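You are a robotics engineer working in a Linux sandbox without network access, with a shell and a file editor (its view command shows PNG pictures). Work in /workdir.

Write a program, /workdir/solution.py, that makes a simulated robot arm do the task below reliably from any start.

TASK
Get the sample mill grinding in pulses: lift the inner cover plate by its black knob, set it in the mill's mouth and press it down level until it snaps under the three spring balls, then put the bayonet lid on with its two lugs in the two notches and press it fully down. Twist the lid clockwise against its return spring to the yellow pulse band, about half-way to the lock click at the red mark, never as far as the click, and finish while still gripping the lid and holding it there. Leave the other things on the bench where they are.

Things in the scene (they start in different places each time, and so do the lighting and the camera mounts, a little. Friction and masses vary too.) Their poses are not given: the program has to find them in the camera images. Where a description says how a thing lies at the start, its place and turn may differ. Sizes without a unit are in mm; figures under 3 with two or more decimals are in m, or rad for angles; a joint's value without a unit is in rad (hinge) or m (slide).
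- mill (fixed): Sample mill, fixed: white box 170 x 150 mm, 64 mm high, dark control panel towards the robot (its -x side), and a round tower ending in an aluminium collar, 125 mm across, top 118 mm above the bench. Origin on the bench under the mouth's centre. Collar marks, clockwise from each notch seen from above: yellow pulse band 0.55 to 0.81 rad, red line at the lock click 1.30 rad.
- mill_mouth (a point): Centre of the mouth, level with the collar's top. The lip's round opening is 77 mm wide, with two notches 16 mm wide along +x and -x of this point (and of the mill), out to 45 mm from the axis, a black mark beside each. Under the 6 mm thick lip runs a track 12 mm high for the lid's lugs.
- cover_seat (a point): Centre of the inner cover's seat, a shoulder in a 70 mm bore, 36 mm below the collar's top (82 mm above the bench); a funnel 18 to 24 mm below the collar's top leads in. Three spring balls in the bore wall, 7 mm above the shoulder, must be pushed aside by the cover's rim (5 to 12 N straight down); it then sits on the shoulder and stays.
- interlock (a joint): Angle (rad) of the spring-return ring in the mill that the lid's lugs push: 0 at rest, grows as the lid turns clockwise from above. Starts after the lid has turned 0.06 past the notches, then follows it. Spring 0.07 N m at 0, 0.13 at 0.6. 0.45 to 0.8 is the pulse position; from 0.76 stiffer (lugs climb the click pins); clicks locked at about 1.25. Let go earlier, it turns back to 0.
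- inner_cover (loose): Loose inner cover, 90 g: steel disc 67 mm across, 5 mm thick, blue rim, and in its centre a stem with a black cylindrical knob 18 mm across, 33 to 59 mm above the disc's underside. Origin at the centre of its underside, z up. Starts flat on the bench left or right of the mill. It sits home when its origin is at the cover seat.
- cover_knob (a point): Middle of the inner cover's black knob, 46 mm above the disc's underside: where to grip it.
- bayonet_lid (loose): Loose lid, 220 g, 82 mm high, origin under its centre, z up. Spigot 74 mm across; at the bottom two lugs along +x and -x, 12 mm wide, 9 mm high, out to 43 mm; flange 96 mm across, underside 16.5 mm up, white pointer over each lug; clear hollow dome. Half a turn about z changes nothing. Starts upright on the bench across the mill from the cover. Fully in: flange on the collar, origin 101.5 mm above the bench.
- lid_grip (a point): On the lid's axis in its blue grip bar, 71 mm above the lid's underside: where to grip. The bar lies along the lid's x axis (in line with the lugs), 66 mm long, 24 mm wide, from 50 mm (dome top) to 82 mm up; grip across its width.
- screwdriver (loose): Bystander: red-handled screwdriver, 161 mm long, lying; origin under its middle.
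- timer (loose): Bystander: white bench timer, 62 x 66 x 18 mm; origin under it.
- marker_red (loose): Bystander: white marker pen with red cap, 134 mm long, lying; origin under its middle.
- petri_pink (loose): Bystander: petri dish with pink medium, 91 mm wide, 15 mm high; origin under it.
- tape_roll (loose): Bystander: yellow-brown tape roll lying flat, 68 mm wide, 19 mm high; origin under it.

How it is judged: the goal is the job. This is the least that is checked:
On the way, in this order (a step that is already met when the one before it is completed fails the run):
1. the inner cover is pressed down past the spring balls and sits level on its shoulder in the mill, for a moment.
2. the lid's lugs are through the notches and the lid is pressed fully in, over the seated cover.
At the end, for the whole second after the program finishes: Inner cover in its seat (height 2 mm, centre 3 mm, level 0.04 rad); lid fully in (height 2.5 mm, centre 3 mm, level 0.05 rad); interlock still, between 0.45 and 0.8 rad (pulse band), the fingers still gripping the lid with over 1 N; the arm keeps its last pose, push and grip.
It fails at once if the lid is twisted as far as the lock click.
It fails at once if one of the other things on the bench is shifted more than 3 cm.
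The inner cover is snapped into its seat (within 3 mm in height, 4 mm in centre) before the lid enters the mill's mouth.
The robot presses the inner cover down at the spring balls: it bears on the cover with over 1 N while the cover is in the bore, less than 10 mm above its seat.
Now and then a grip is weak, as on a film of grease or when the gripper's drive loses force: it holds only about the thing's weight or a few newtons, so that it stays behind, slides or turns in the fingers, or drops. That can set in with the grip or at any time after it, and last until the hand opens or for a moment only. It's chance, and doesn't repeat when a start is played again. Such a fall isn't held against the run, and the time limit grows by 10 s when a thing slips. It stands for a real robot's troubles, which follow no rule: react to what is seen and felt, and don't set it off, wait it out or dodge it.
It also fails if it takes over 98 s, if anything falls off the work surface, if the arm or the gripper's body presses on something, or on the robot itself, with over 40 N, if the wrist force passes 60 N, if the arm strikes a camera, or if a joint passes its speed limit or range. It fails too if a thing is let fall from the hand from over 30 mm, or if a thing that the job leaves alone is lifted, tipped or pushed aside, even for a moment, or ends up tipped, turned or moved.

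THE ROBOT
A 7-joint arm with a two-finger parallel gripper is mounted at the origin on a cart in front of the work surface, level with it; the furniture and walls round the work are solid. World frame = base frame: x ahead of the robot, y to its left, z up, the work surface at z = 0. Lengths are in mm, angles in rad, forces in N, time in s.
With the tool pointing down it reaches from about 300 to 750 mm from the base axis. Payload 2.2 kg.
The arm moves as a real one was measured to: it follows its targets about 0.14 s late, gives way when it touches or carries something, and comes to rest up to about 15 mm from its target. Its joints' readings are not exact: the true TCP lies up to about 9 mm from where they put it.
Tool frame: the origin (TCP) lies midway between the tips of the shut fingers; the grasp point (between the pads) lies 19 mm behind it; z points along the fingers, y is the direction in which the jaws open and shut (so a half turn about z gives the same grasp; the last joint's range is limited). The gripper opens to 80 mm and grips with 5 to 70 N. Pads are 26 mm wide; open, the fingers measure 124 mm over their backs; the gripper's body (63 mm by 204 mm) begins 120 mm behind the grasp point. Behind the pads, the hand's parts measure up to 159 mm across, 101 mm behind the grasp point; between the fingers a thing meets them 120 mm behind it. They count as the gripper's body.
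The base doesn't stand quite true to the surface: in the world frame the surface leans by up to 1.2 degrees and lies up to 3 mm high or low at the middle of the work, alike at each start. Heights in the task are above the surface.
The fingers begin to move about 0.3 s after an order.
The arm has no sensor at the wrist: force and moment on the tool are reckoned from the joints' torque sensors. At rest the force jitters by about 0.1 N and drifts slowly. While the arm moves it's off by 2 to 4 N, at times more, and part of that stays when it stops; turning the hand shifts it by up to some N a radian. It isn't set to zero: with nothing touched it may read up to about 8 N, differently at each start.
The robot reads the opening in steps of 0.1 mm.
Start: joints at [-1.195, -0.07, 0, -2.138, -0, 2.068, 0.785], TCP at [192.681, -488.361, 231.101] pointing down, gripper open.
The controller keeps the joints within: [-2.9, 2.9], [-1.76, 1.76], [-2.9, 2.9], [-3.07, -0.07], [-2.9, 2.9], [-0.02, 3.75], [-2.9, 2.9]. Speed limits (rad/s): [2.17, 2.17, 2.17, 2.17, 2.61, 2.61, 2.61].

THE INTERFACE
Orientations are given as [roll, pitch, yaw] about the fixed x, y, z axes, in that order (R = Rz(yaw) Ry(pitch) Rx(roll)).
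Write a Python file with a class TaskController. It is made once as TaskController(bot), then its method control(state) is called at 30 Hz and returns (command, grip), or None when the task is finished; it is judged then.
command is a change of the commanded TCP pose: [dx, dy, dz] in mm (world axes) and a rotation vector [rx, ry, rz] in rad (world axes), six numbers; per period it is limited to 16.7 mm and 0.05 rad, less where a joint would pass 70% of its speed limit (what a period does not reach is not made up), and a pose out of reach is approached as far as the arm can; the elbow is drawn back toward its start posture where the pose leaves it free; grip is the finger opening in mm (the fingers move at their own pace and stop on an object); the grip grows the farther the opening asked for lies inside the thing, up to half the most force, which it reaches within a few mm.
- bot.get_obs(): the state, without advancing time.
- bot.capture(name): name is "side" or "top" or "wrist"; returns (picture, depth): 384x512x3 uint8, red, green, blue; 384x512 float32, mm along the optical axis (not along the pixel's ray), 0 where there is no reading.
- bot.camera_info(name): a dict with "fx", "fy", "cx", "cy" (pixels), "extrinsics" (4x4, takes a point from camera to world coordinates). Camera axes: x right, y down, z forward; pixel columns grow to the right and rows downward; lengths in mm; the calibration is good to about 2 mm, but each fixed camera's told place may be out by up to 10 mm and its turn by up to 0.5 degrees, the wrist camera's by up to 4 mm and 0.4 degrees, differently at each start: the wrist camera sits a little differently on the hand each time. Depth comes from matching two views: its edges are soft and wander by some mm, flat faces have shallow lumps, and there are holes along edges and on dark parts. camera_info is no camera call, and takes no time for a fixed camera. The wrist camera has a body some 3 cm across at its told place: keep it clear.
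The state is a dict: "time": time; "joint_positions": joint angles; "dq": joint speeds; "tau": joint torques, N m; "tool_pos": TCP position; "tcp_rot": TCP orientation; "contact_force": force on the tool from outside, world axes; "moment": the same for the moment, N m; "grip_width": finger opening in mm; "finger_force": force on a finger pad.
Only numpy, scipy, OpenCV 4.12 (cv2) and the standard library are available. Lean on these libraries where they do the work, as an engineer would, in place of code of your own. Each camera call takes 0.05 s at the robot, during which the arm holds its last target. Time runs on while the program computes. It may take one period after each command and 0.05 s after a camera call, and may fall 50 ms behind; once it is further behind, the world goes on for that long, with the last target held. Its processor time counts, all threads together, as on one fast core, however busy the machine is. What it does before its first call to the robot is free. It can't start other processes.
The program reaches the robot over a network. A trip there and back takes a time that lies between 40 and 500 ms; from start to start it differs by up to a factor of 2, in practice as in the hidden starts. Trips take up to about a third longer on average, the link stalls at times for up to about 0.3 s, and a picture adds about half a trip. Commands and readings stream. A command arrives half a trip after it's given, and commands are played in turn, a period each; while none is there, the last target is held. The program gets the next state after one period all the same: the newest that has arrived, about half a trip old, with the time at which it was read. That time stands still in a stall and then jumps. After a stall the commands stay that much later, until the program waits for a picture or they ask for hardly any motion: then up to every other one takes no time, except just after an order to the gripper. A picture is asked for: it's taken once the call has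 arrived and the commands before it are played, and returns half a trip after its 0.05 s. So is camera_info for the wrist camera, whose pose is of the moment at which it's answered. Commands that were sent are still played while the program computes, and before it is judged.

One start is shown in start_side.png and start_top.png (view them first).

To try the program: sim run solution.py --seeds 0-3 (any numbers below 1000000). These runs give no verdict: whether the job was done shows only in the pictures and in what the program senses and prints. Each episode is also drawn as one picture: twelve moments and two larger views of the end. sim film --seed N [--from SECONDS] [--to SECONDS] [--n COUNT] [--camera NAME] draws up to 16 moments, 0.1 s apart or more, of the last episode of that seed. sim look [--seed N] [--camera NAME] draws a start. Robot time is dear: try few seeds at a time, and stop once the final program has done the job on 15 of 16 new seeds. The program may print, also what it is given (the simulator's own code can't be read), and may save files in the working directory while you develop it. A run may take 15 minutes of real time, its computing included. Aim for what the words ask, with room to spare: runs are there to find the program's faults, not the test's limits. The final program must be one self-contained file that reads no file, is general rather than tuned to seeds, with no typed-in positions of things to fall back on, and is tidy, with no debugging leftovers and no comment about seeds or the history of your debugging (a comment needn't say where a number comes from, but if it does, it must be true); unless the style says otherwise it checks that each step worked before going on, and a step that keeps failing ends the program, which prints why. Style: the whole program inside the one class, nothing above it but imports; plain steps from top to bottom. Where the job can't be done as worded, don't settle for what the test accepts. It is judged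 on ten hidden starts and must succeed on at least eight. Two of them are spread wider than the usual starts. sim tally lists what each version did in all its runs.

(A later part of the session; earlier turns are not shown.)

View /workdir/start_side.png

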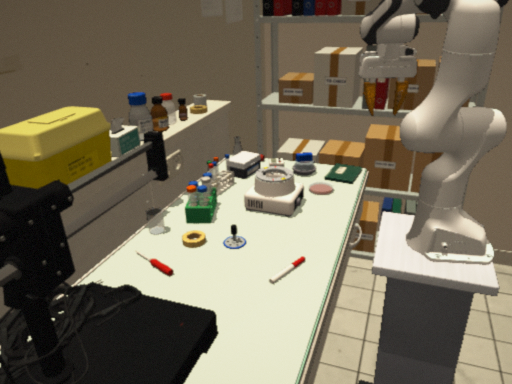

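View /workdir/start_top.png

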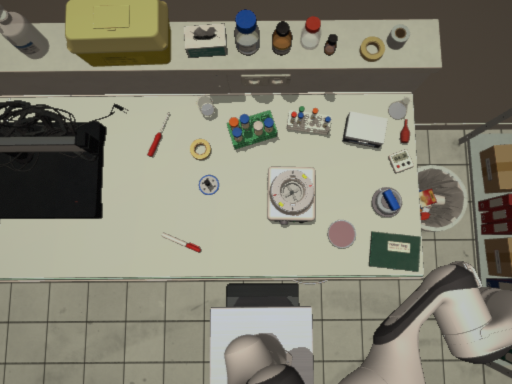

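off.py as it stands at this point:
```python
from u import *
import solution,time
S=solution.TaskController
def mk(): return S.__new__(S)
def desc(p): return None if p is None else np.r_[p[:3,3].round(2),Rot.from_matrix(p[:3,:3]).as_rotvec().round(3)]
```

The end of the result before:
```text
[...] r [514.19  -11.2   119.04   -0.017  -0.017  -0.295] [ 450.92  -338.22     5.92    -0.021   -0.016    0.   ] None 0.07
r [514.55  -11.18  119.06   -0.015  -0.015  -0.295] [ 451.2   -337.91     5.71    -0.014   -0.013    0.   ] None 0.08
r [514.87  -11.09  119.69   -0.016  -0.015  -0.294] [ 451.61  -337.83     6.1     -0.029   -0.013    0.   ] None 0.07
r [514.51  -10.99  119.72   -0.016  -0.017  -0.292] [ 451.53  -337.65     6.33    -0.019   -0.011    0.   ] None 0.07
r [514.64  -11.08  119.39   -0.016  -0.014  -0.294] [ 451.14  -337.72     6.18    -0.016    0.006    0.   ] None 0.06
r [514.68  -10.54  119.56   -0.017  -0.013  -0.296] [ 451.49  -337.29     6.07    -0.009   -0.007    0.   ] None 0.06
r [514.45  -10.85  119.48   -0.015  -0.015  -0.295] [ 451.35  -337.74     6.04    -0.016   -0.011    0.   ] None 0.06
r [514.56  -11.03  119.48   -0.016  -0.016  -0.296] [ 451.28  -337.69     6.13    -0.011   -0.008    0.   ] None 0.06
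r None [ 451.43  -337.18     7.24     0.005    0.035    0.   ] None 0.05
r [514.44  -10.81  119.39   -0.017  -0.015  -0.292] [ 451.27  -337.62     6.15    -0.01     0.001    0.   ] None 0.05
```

```bash
cd /workdir; cat > devtail.py <<'E'

import pickle
_Base=TaskController
def _d(p): return None if p is None else np.r_[p[:3,3].round(1),Rotation.from_matrix(p[:3,:3]).as_rotvec().round(3)]
class TaskController(_Base):
    def __init__(s,bot):
        np.set_printoptions(precision=3,suppress=True,linewidth=200)
        s.log=[];s.pics=[];super().__init__(bot)
        s.key='%d_%d'%tuple(abs(bot.camera_info('top')['extrinsics'][:2,3])*10);print('key',s.key)
    def control(s,st):
        r=super().control(st)
        s.log.append((st,s.ref,s.sent,s.grip,s.push))
        if r is None: pickle.dump((s.log,s.pics),open('/workdir/d/r_%s.pkl'%s.key,'wb'))
        return r
    def p(s,*a): print('%.1f'%s.state['time'],*a)
    def make_view(s,*a):
        s.pics.append(a+(s.state['time'],s.mill));return super().make_view(*a)
    def measure_mill(s,v,g):
        r=super().measure_mill(v,g);s.p('mill',_d(r));return r
    def measure_held(s):
        yield from super().measure_held()
        s.p(' in hand',_d(s.in_hand@np.diag([1,-1,-1,1.])),'in mill',_d(np.linalg.inv(s.mill)@s.held_pose()),'F',s.state['contact_force'].round(1),s.state['grip_width'],round(s.state['finger_force'],1))
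    def is_home(s,p,seat):
        s.p('home?',_d(np.linalg.inv(s.mill)@p),seat);return super().is_home(p,seat)
    def settle(s,tol):
        t=s.state['time'];yield from s.rest();e=s.error();yield from super().settle(tol);s.p('settle',e.round(3),'->',s.error().round(3),round(s.state['time']-t,1))
    def grasp(s,th,pose):
        s.p('grasp',th.name,_d(pose));yield from super().grasp(th,pose)
        s.p(' gripped',_d(s.in_hand@np.diag([1,-1,-1,1.])),s.state['grip_width'],round(s.state['finger_force'],1))
    def release(s):
        s.p('release',_d(np.linalg.inv(s.mill)@s.held_pose()),s.state['contact_force'].round(1));yield from super().release()
E
cat > go.sh <<'E'
cat solution.py devtail.py > dev.py; sim run dev.py --seeds $1
E
sh go.sh 0
```

```text
seed 0: ran (56.15 s, 0.06 s of it while the program computed)
  peaks (forces smoothed over 0.04 s; joint_speed as a share of its limit): {'wrist_N': 2.21, 'joint_speed': 0.38}
  printed:
    key 3217_119
    4.0 mill [513.7   -92.2   122.5    -0.006  -0.014  -0.34 ]
    7.1 grasp cover [ 492.3   -222.3      5.2      0.007   -0.026   -1.719]
    10.3 settle [-0.272 -2.491  5.369  0.    -0.002 -0.005] -> [1.871 0.341 0.854 0.    0.    0.002] 2.4
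    13.7 settle [ 3.332 -0.98   3.898 -0.001  0.     0.   ] -> [ 0.619 -0.154  0.772 -0.    -0.     0.002] 2.3
    14.6 s, cover: the fingers did not close on it
    19.3 grasp cover [ 490.5   -221.8      5.1      0.005   -0.026   -1.743]
    22.5 settle [ 2.737  0.293  6.073  0.001 -0.003  0.003] -> [ 1.19  -0.979  0.875 -0.     0.001 -0.001] 2.5
    26.1 settle [ 2.718 -2.154  3.879 -0.002  0.    -0.001] -> [ 0.697  0.146  0.712  0.001 -0.001  0.001] 2.5
    26.9 s, cover: the fingers did not close on it
    32.2 grasp cover [ 488.6   -221.4      5.2      0.002   -0.024   -1.757]
    35.3 settle [ 2.751  0.186  5.998  0.002 -0.003  0.002] -> [ 0.793 -1.783  0.829 -0.001  0.001 -0.001] 2.4
    38.6 settle [ 2.751 -1.933  3.851 -0.001 -0.    -0.002] -> [ 0.749  0.25   0.662  0.    -0.     0.001] 2.2
    39.5 s, cover: the fingers did not close on it
    44.3 grasp cover [ 487.    -221.2      5.2     -0.001   -0.027   -1.772]
    48.2 settle [ 2.69   0.044  5.916 -0.    -0.002  0.003] -> [-0.051  0.49  -0.841 -0.001  0.     0.001] 3.2
    51.6 settle [ 2.103  0.31   3.034  0.001 -0.001  0.002] -> [ 0.307 -0.629  0.644 -0.002  0.    -0.001] 2.3
    52.5 s, cover: the fingers did not close on it
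    Giving up at 54.7 s: the cover could not be fitted in 4 attempts
seed 0 drawn, picture: /workdir/pics/film_5_0.png
1 run
```

```bash
cd /workdir; cat > tr.py <<'E'
from off import *
import sys
L,P=pickle.load(open('d/r_%s.pkl'%sys.argv[1],'rb'));a,b=map(float,sys.argv[2:4]);n=int(sys.argv[4])
for k,(st,ref,sent,g,push) in enumerate(L):
  if a<st['time']<b and k%n==0:
    e=S.difference(ref,T(st))
    print('%.2f'%st['time'],ref[:3,3].round(1),e[:3].round(1),(e[3:]*1000).round(0),g,round(push,1),st['grip_width'].__round__(1),round(st['finger_force'],1),st['contact_force'].round(1),st['joint_positions'][[0,2]].round(2))
E
python3 tr.py 3217_119 7 16 3; sim film --seed 0 --from 13 --to 15.5 --n 4 --camera wrist
```

```text
7.28 [ 494.8 -217.2  162.5] [-0.3 -1.1 -5.7] [ 1. -1. -3.] 44.0 0.0 80.0 0.0 [ 3.8  1.3 -2.8] [-0.44  0.03]
7.38 [ 494.2 -217.9  148.5] [ -1.   -1.7 -19.7] [-1. -4. -3.] 44.0 0.0 80.0 0.0 [ 3.8  1.1 -2.8] [-0.44  0.03]
7.47 [ 493.3 -218.8  128.6] [ -2.4  -2.4 -39. ] [-3. -7. -3.] 44.0 0.0 80.0 0.0 [ 5.6  0.  -2.3] [-0.44  0.03]
7.58 [ 492.4 -219.8  107.1] [ -4.2  -3.  -54.2] [-3. -4. -3.] 44.0 0.0 80.0 0.0 [ 6.2 -0.1 -1.8] [-0.44  0.03]
7.68 [ 491.5 -220.7   88.7] [ -5.   -3.6 -58.7] [-2. -2. -4.] 44.0 0.0 75.2 0.0 [ 5.  -0.3 -0.7] [-0.44  0.03]
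7.78 [ 491.1 -221.2   77.4] [ -4.4  -3.6 -49.5] [-0.  0. -5.] 44.0 0.0 66.0 0.0 [ 5.   0.9 -2.2] [-0.44  0.03]
7.88 [ 491.  -221.3   75.2] [ -2.6  -3.1 -29.2] [ 1.  1. -5.] 44.0 0.0 56.0 0.0 [ 3.9 -0.3 -2.3] [-0.44  0.02]
7.97 [ 491.  -221.3   75.2] [ -0.9  -2.8 -11.2] [ 2.  0. -5.] 44.0 0.0 47.2 0.0 [ 4.9 -1.2 -2.7] [-0.44  0.02]
8.08 [ 491.  -221.3   75.2] [ 0.2 -2.7  2. ] [ 0. -3. -5.] 44.0 0.0 44.3 0.0 [ 5.3  0.6 -3.5] [-0.44  0.02]
8.28 [ 491.  -221.3   75.2] [-0.1 -2.6  5.4] [-0. -3. -5.] 44.0 0.0 44.0 0.0 [ 4.2 -0.8 -1. ] [-0.44  0.02]
8.38 [ 491.  -221.3   75.2] [-0.3 -2.5  5.4] [ 0. -2. -5.] 44.0 0.0 44.0 0.0 [ 3.9 -1.1 -0.9] [-0.44  0.02]
8.47 [ 491.  -221.3   75.2] [-0.3 -2.5  5.4] [ 0. -2. -5.] 44.0 0.0 44.0 0.0 [ 4.  -1.2 -0.9] [-0.44  0.02]
8.57 [ 491.  -221.3   75.2] [-0.3 -2.5  5.4] [ 0. -2. -5.] 44.0 0.0 44.0 0.0 [ 4.  -1.2 -1. ] [-0.44  0.02]
8.78 [ 491.  -221.3   75.2] [-0.3 -2.5  5.4] [ 0. -2. -5.] 44.0 0.0 44.0 0.0 [ 4.1 -1.2 -1. ] [-0.44  0.02]
8.88 [ 491.  -221.3   75.2] [-0.3 -2.5  5.4] [ 0. -2. -5.] 44.0 0.0 44.0 0.0 [ 4.1 -1.2 -1.1] [-0.44  0.02]
8.98 [ 491.  -221.3   75.2] [-0.3 -2.5  5.4] [ 0. -2. -5.] 44.0 0.0 44.0 0.0 [ 4.  -1.2 -0.9] [-0.44  0.02]
9.08 [ 491.  -221.3   75.2] [-0.6 -1.9  4.7] [ 0. -1. -3.] 44.0 0.0 44.0 0.0 [ 3.3 -1.3 -2. ] [-0.44  0.02]
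9.18 [ 491.  -221.3   75.2] [-0.5  0.1  1. ] [-1. -2.  1.] 44.0 0.0 44.0 0.0 [ 5.  -0.7 -1.2] [-0.44  0.02]
9.38 [ 491.  -221.3   75.2] [-1.2  2.5 -6.2] [1. 2. 4.] 44.0 0.0 44.0 0.0 [ 6.2  0.3 -3.4] [-0.44  0.01]
9.45 [ 491.  -221.3   75.2] [-1.2  2.5 -6.8] [1. 2. 4.] 44.0 0.0 44.0 0.0 [ 4.7 -0.4 -3.3] [-0.44  0.01]
9.58 [ 491.  -221.3   75.2] [-1.2  2.5 -6.8] [1. 2. 4.] 44.0 0.0 44.0 0.0 [ 4.9 -0.8 -3.6] [-0.44  0.01]
9.68 [ 491.  -221.3   75.2] [-1.1  2.5 -6.8] [1. 2. 4.] 44.0 0.0 44.0 0.0 [ 4.9 -1.3 -3.4] [-0.44  0.01]
9.78 [ 491.  -221.3   75.2] [-1.1  2.5 -6.8] [1. 2. 4.] 44.0 0.0 44.0 0.0 [ 4.9 -1.4 -3.5] [-0.44  0.01]
9.88 [ 491.  -221.3   75.2] [-0.7  2.2 -6. ] [1. 2. 3.] 44.0 0.0 44.0 0.0 [ 4.8 -1.9 -1.9] [-0.44  0.01]
10.14 [ 491.  -221.3   75.2] [1.9 0.4 0.5] [0. 1. 2.] 44.0 0.0 44.0 0.0 [ 6.   0.9 -1.4] [-0.44  0.01]
10.24 [ 491.  -221.3   75.2] [1.9 0.3 0.9] [0. 0. 2.] 44.0 0.0 44.0 0.0 [ 6.  -0.  -1.6] [-0.44  0.01]
10.34 [ 491.  -221.3   73.9] [ 1.9  0.3 -0.4] [0. 1. 2.] 44.0 0.0 44.0 0.0 [ 6.  -0.4 -1.5] [-0.44  0.01]
10.44 [ 491.1 -221.4   67.7] [ 2.   0.3 -6.7] [0. 1. 2.] 44.0 0.0 44.0 0.0 [ 6.  -0.2 -1.5] [-0.44  0.01]
10.53 [ 491.3 -221.6   57.8] [  2.1   0.2 -16.5] [0. 1. 2.] 44.0 0.0 44.0 0.0 [ 5.6 -0.4 -1.5] [-0.44  0.01]
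10.64 [ 491.5 -221.7   47. ] [  1.9   0.2 -25.4] [1. 3. 1.] 44.0 0.0 44.0 0.0 [ 6.3 -1.6 -0.6] [-0.44  0.01]
10.74 [ 491.7 -221.8   38.1] [  1.9   0.  -28.6] [2. 5. 1.] 44.0 0.0 44.0 0.0 [ 4.7  0.5 -1.1] [-0.44  0.01]
10.83 [ 491.8 -221.9   33.5] [  2.1  -0.2 -24.5] [2. 6. 1.] 44.0 0.0 44.0 0.0 [ 5.   0.  -0.6] [-0.44  0.01]
10.94 [ 491.8 -221.9   33.2] [  2.4  -0.5 -12.8] [1. 5. 1.] 44.0 0.0 44.0 0.0 [ 4.7 -0.3 -3.6] [-0.44  0.01]
11.04 [ 491.8 -221.9   33.2] [ 2.8 -0.6 -3. ] [-0.  2.  0.] 44.0 0.0 44.0 0.0 [ 4.9 -1.4 -2.3] [-0.44  0.01]
11.24 [ 491.8 -221.9   33.2] [ 3.6 -1.1  4. ] [-2. -1.  0.] 44.0 0.0 44.0 0.0 [ 3.6 -1.  -3.6] [-0.44  0.01]
11.35 [ 491.8 -221.9   33.2] [ 3.4 -1.   3.9] [-1.  0.  0.] 44.0 0.0 44.0 0.0 [ 3.1 -0.8 -3.7] [-0.44  0.01]
11.45 [ 491.8 -221.9   33.2] [ 3.4 -1.   3.9] [-1.  0.  0.] 44.0 0.0 44.0 0.0 [ 3.3 -0.8 -3.5] [-0.44  0.01]
11.55 [ 491.8 -221.9   33.2] [ 3.3 -1.   3.9] [-1.  0.  0.] 44.0 0.0 44.0 0.0 [ 3.3 -0.7 -3.5] [-0.44  0.01]
11.65 [ 491.8 -221.9   33.2] [ 3.3 -1.   3.9] [-1.  0.  0.] 44.0 0.0 44.0 0.0 [ 3.3 -0.7 -3.5] [-0.44  0.01]
11.85 [ 491.8 -221.9   33.2] [ 3.3 -1.   3.9] [-1.  0.  0.] 44.0 0.0 44.0 0.0 [ 3.4 -0.8 -3.5] [-0.44  0.01]
11.95 [ 491.8 -221.9   33.2] [ 3.3 -1.   3.9] [-1.  0.  0.] 44.0 0.0 44.0 0.0 [ 3.5 -0.8 -3.6] [-0.44  0.01]
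12.04 [ 491.8 -221.9   33.2] [ 3.3 -1.   3.9] [-1.  0.  0.] 44.0 0.0 44.0 0.0 [ 3.4 -0.8 -3.5] [-0.44  0.01]
12.23 [ 491.8 -221.9   33.2] [ 3.3 -1.   3.9] [-1.  0.  0.] 44.0 0.0 44.0 0.0 [ 3.5 -0.8 -3.6] [-0.44  0.01]
12.33 [ 491.8 -221.9   33.2] [ 3.3 -1.   3.9] [-1.  0.  0.] 44.0 0.0 44.0 0.0 [ 3.5 -0.7 -3.5] [-0.44  0.01]
12.44 [ 491.8 -221.9   33.2] [ 3.3 -1.   3.9] [-1.  0.  0.] 44.0 0.0 44.0 0.0 [ 3.4 -0.7 -3.6] [-0.44  0.01]
12.53 [ 491.8 -221.9   33.2] [ 2.8 -0.7  3.5] [-1.  1.  0.] 44.0 0.0 44.0 0.0 [ 3.9 -0.  -4. ] [-0.44  0.01]
12.64 [ 491.8 -221.9   33.2] [0.6 0.  0.8] [-1. -0.  0.] 44.0 0.0 44.0 0.0 [ 4.4  0.  -2.7] [-0.43  0.01]
12.83 [ 491.8 -221.9   33.2] [-3.2  1.1 -3. ] [-0.  1. -1.] 44.0 0.0 44.0 0.0 [ 6.5  0.1 -2.2] [-0.43  0.01]
12.93 [ 491.8 -221.9   33.2] [-3.4  1.1 -3.1] [-0.  1. -1.] 44.0 0.0 44.0 0.0 [ 5.9 -0.4 -2.5] [-0.43  0.01]
13.03 [ 491.8 -221.9   33.2] [-3.3  1.1 -3.1] [-0.  0. -1.] 44.0 0.0 44.0 0.0 [ 6.1 -0.6 -2.2] [-0.43  0.01]
13.13 [ 491.8 -221.9   33.2] [-3.3  1.1 -3.1] [-0.  0. -1.] 44.0 0.0 44.0 0.0 [ 6.2 -0.5 -2. ] [-0.43  0.01]
13.23 [ 491.8 -221.9   33.2] [-3.2  1.1 -3. ] [-0.  0. -0.] 44.0 0.0 44.0 0.0 [ 6.4 -0.8 -1.8] [-0.43  0.01]
13.33 [ 491.8 -221.9   33.2] [-2.1  0.9 -1.9] [-0.  0.  1.] 44.0 0.0 44.0 0.0 [ 3.2 -1.3 -1.8] [-0.43  0.01]
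13.54 [ 491.8 -221.9   33.2] [ 0.5 -0.1  0.8] [-0. -1.  2.] 44.0 0.0 44.0 0.0 [ 3.6  1.  -2.1] [-0.43  0.01]
13.64 [ 491.8 -221.9   33.2] [ 0.7 -0.2  0.9] [-0. -1.  2.] 44.0 0.0 44.0 0.0 [ 4.  -0.5 -2.2] [-0.43  0.01]
13.74 [ 491.8 -221.9   33.2] [ 0.6 -0.1  0.7] [-0. -0.  2.] 0.0 0.0 44.0 0.0 [ 4.9 -0.4 -2.2] [-0.43  0.01]
13.84 [ 491.8 -221.9   33.2] [ 0.4 -0.1  0.4] [-0.  0.  2.] 0.0 0.0 44.0 0.0 [ 4.8 -0.2 -2.2] [-0.43  0.01]
13.94 [ 491.8 -221.9   33.2] [ 0.4 -0.   0.3] [0. 0. 2.] 0.0 0.0 44.0 0.0 [ 4.   0.3 -2. ] [-0.43  0.01]
14.04 [ 491.8 -221.9   33.2] [ 0.4 -0.   0.3] [0. 0. 2.] 0.0 0.0 44.0 0.0 [ 4.1  0.5 -1.7] [-0.43  0.01]
14.13 [ 491.8 -221.9   33.2] [ 0.4 -0.   0.3] [0. 0. 2.] 0.0 0.0 43.3 0.0 [ 4.1  0.4 -1.8] [-0.43  0.01]
14.23 [ 491.8 -221.9   33.2] [ 0.4 -0.   0.3] [0. 0. 2.] 0.0 0.0 35.6 0.0 [ 4.   0.4 -1.7] [-0.43  0.01]
14.34 [ 491.8 -221.9   33.2] [ 0.4 -0.   0.3] [0. 0. 2.] 0.0 0.0 24.9 0.0 [ 4.   0.4 -1.8] [-0.43  0.01]
14.44 [ 491.8 -221.9   33.2] [0.2 0.  0.2] [0. 1. 2.] 0.0 0.0 15.2 25.4 [ 4.3 -0.4 -1.3] [-0.43  0.01]
14.54 [ 491.8 -221.9   33.2] [ 0.3 -0.   0.2] [0. 1. 2.] 0.0 0.0 14.8 35.0 [ 4.3 -0.6 -1.7] [-0.43  0.01]
14.64 [ 491.8 -221.9   33.2] [ 0.3 -0.   0.2] [0. 1. 2.] 44.0 0.0 14.8 35.0 [ 4.4 -0.7 -1.8] [-0.43  0.01]
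14.74 [ 491.8 -221.9   33.2] [ 0.3 -0.   0.2] [0. 1. 2.] 44.0 0.0 14.8 35.0 [ 4.4 -0.6 -1.8] [-0.43  0.01]
14.84 [ 491.8 -221.9   33.2] [ 0.3 -0.   0.2] [0. 1. 2.] 44.0 0.0 14.8 35.0 [ 4.4 -0.7 -1.8] [-0.43  0.01]
14.93 [ 491.8 -221.9   33.2] [ 0.3 -0.   0.2] [0. 1. 2.] 44.0 0.0 14.8 35.0 [ 4.5 -0.7 -1.9] [-0.43  0.01]
15.04 [ 491.8 -221.9   33.2] [ 0.3 -0.   0.2] [0. 1. 2.] 44.0 0.0 14.8 35.0 [ 4.4 -0.7 -1.9] [-0.43  0.01]
15.14 [ 491.8 -221.9   33.2] [ 0.4 -0.   0.2] [0. 1. 2.] 44.0 0.0 21.1 0.0 [ 4.  -0.6 -1.9] [-0.43  0.01]
15.24 [ 491.8 -221.9   33.2] [ 0.4 -0.   0.2] [0. 1. 2.] 44.0 0.0 30.6 0.0 [ 4.2 -0.7 -1.7] [-0.43  0.01]
15.34 [ 491.8 -221.9   33.5] [ 0.4 -0.   0.5] [0. 1. 2.] 44.0 0.0 40.4 0.0 [ 4.1 -0.8 -1.8] [-0.43  0.01]
15.43 [ 491.8 -221.9   37.6] [ 0.4 -0.   4.7] [0. 1. 2.] 44.0 0.0 43.4 0.0 [ 4.1 -0.8 -1.8] [-0.43  0.01]
15.54 [ 491.8 -221.9   46.6] [ 0.3 -0.  13.6] [0. 1. 2.] 44.0 0.0 43.9 0.0 [ 4.1 -1.1 -2.1] [-0.43  0.01]
15.63 [ 491.8 -221.9   60. ] [ 0.5 -0.1 26.3] [0. 0. 1.] 44.0 0.0 44.0 0.0 [ 6.  -0.6 -2.8] [-0.43  0.01]
15.74 [ 491.7 -221.9   77.3] [ 1.5 -0.5 39.8] [-1. -3.  1.] 44.0 0.0 44.0 0.0 [ 5.5 -0.3 -3.3] [-0.43  0.01]
15.83 [ 491.7 -221.9   97.8] [ 1.6 -0.5 52.5] [-2. -6.  1.] 80.0 0.0 44.0 0.0 [ 2.6 -1.5 -3.2] [-0.43  0.01]
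15.94 [ 491.7 -221.9  120.6] [ 0.3  0.4 60. ] [-2. -8.  1.] 80.0 0.0 44.0 0.0 [ 6.2  0.1 -3.5] [-0.43  0.01]
picture: /workdir/pics/part_0_0.png
```

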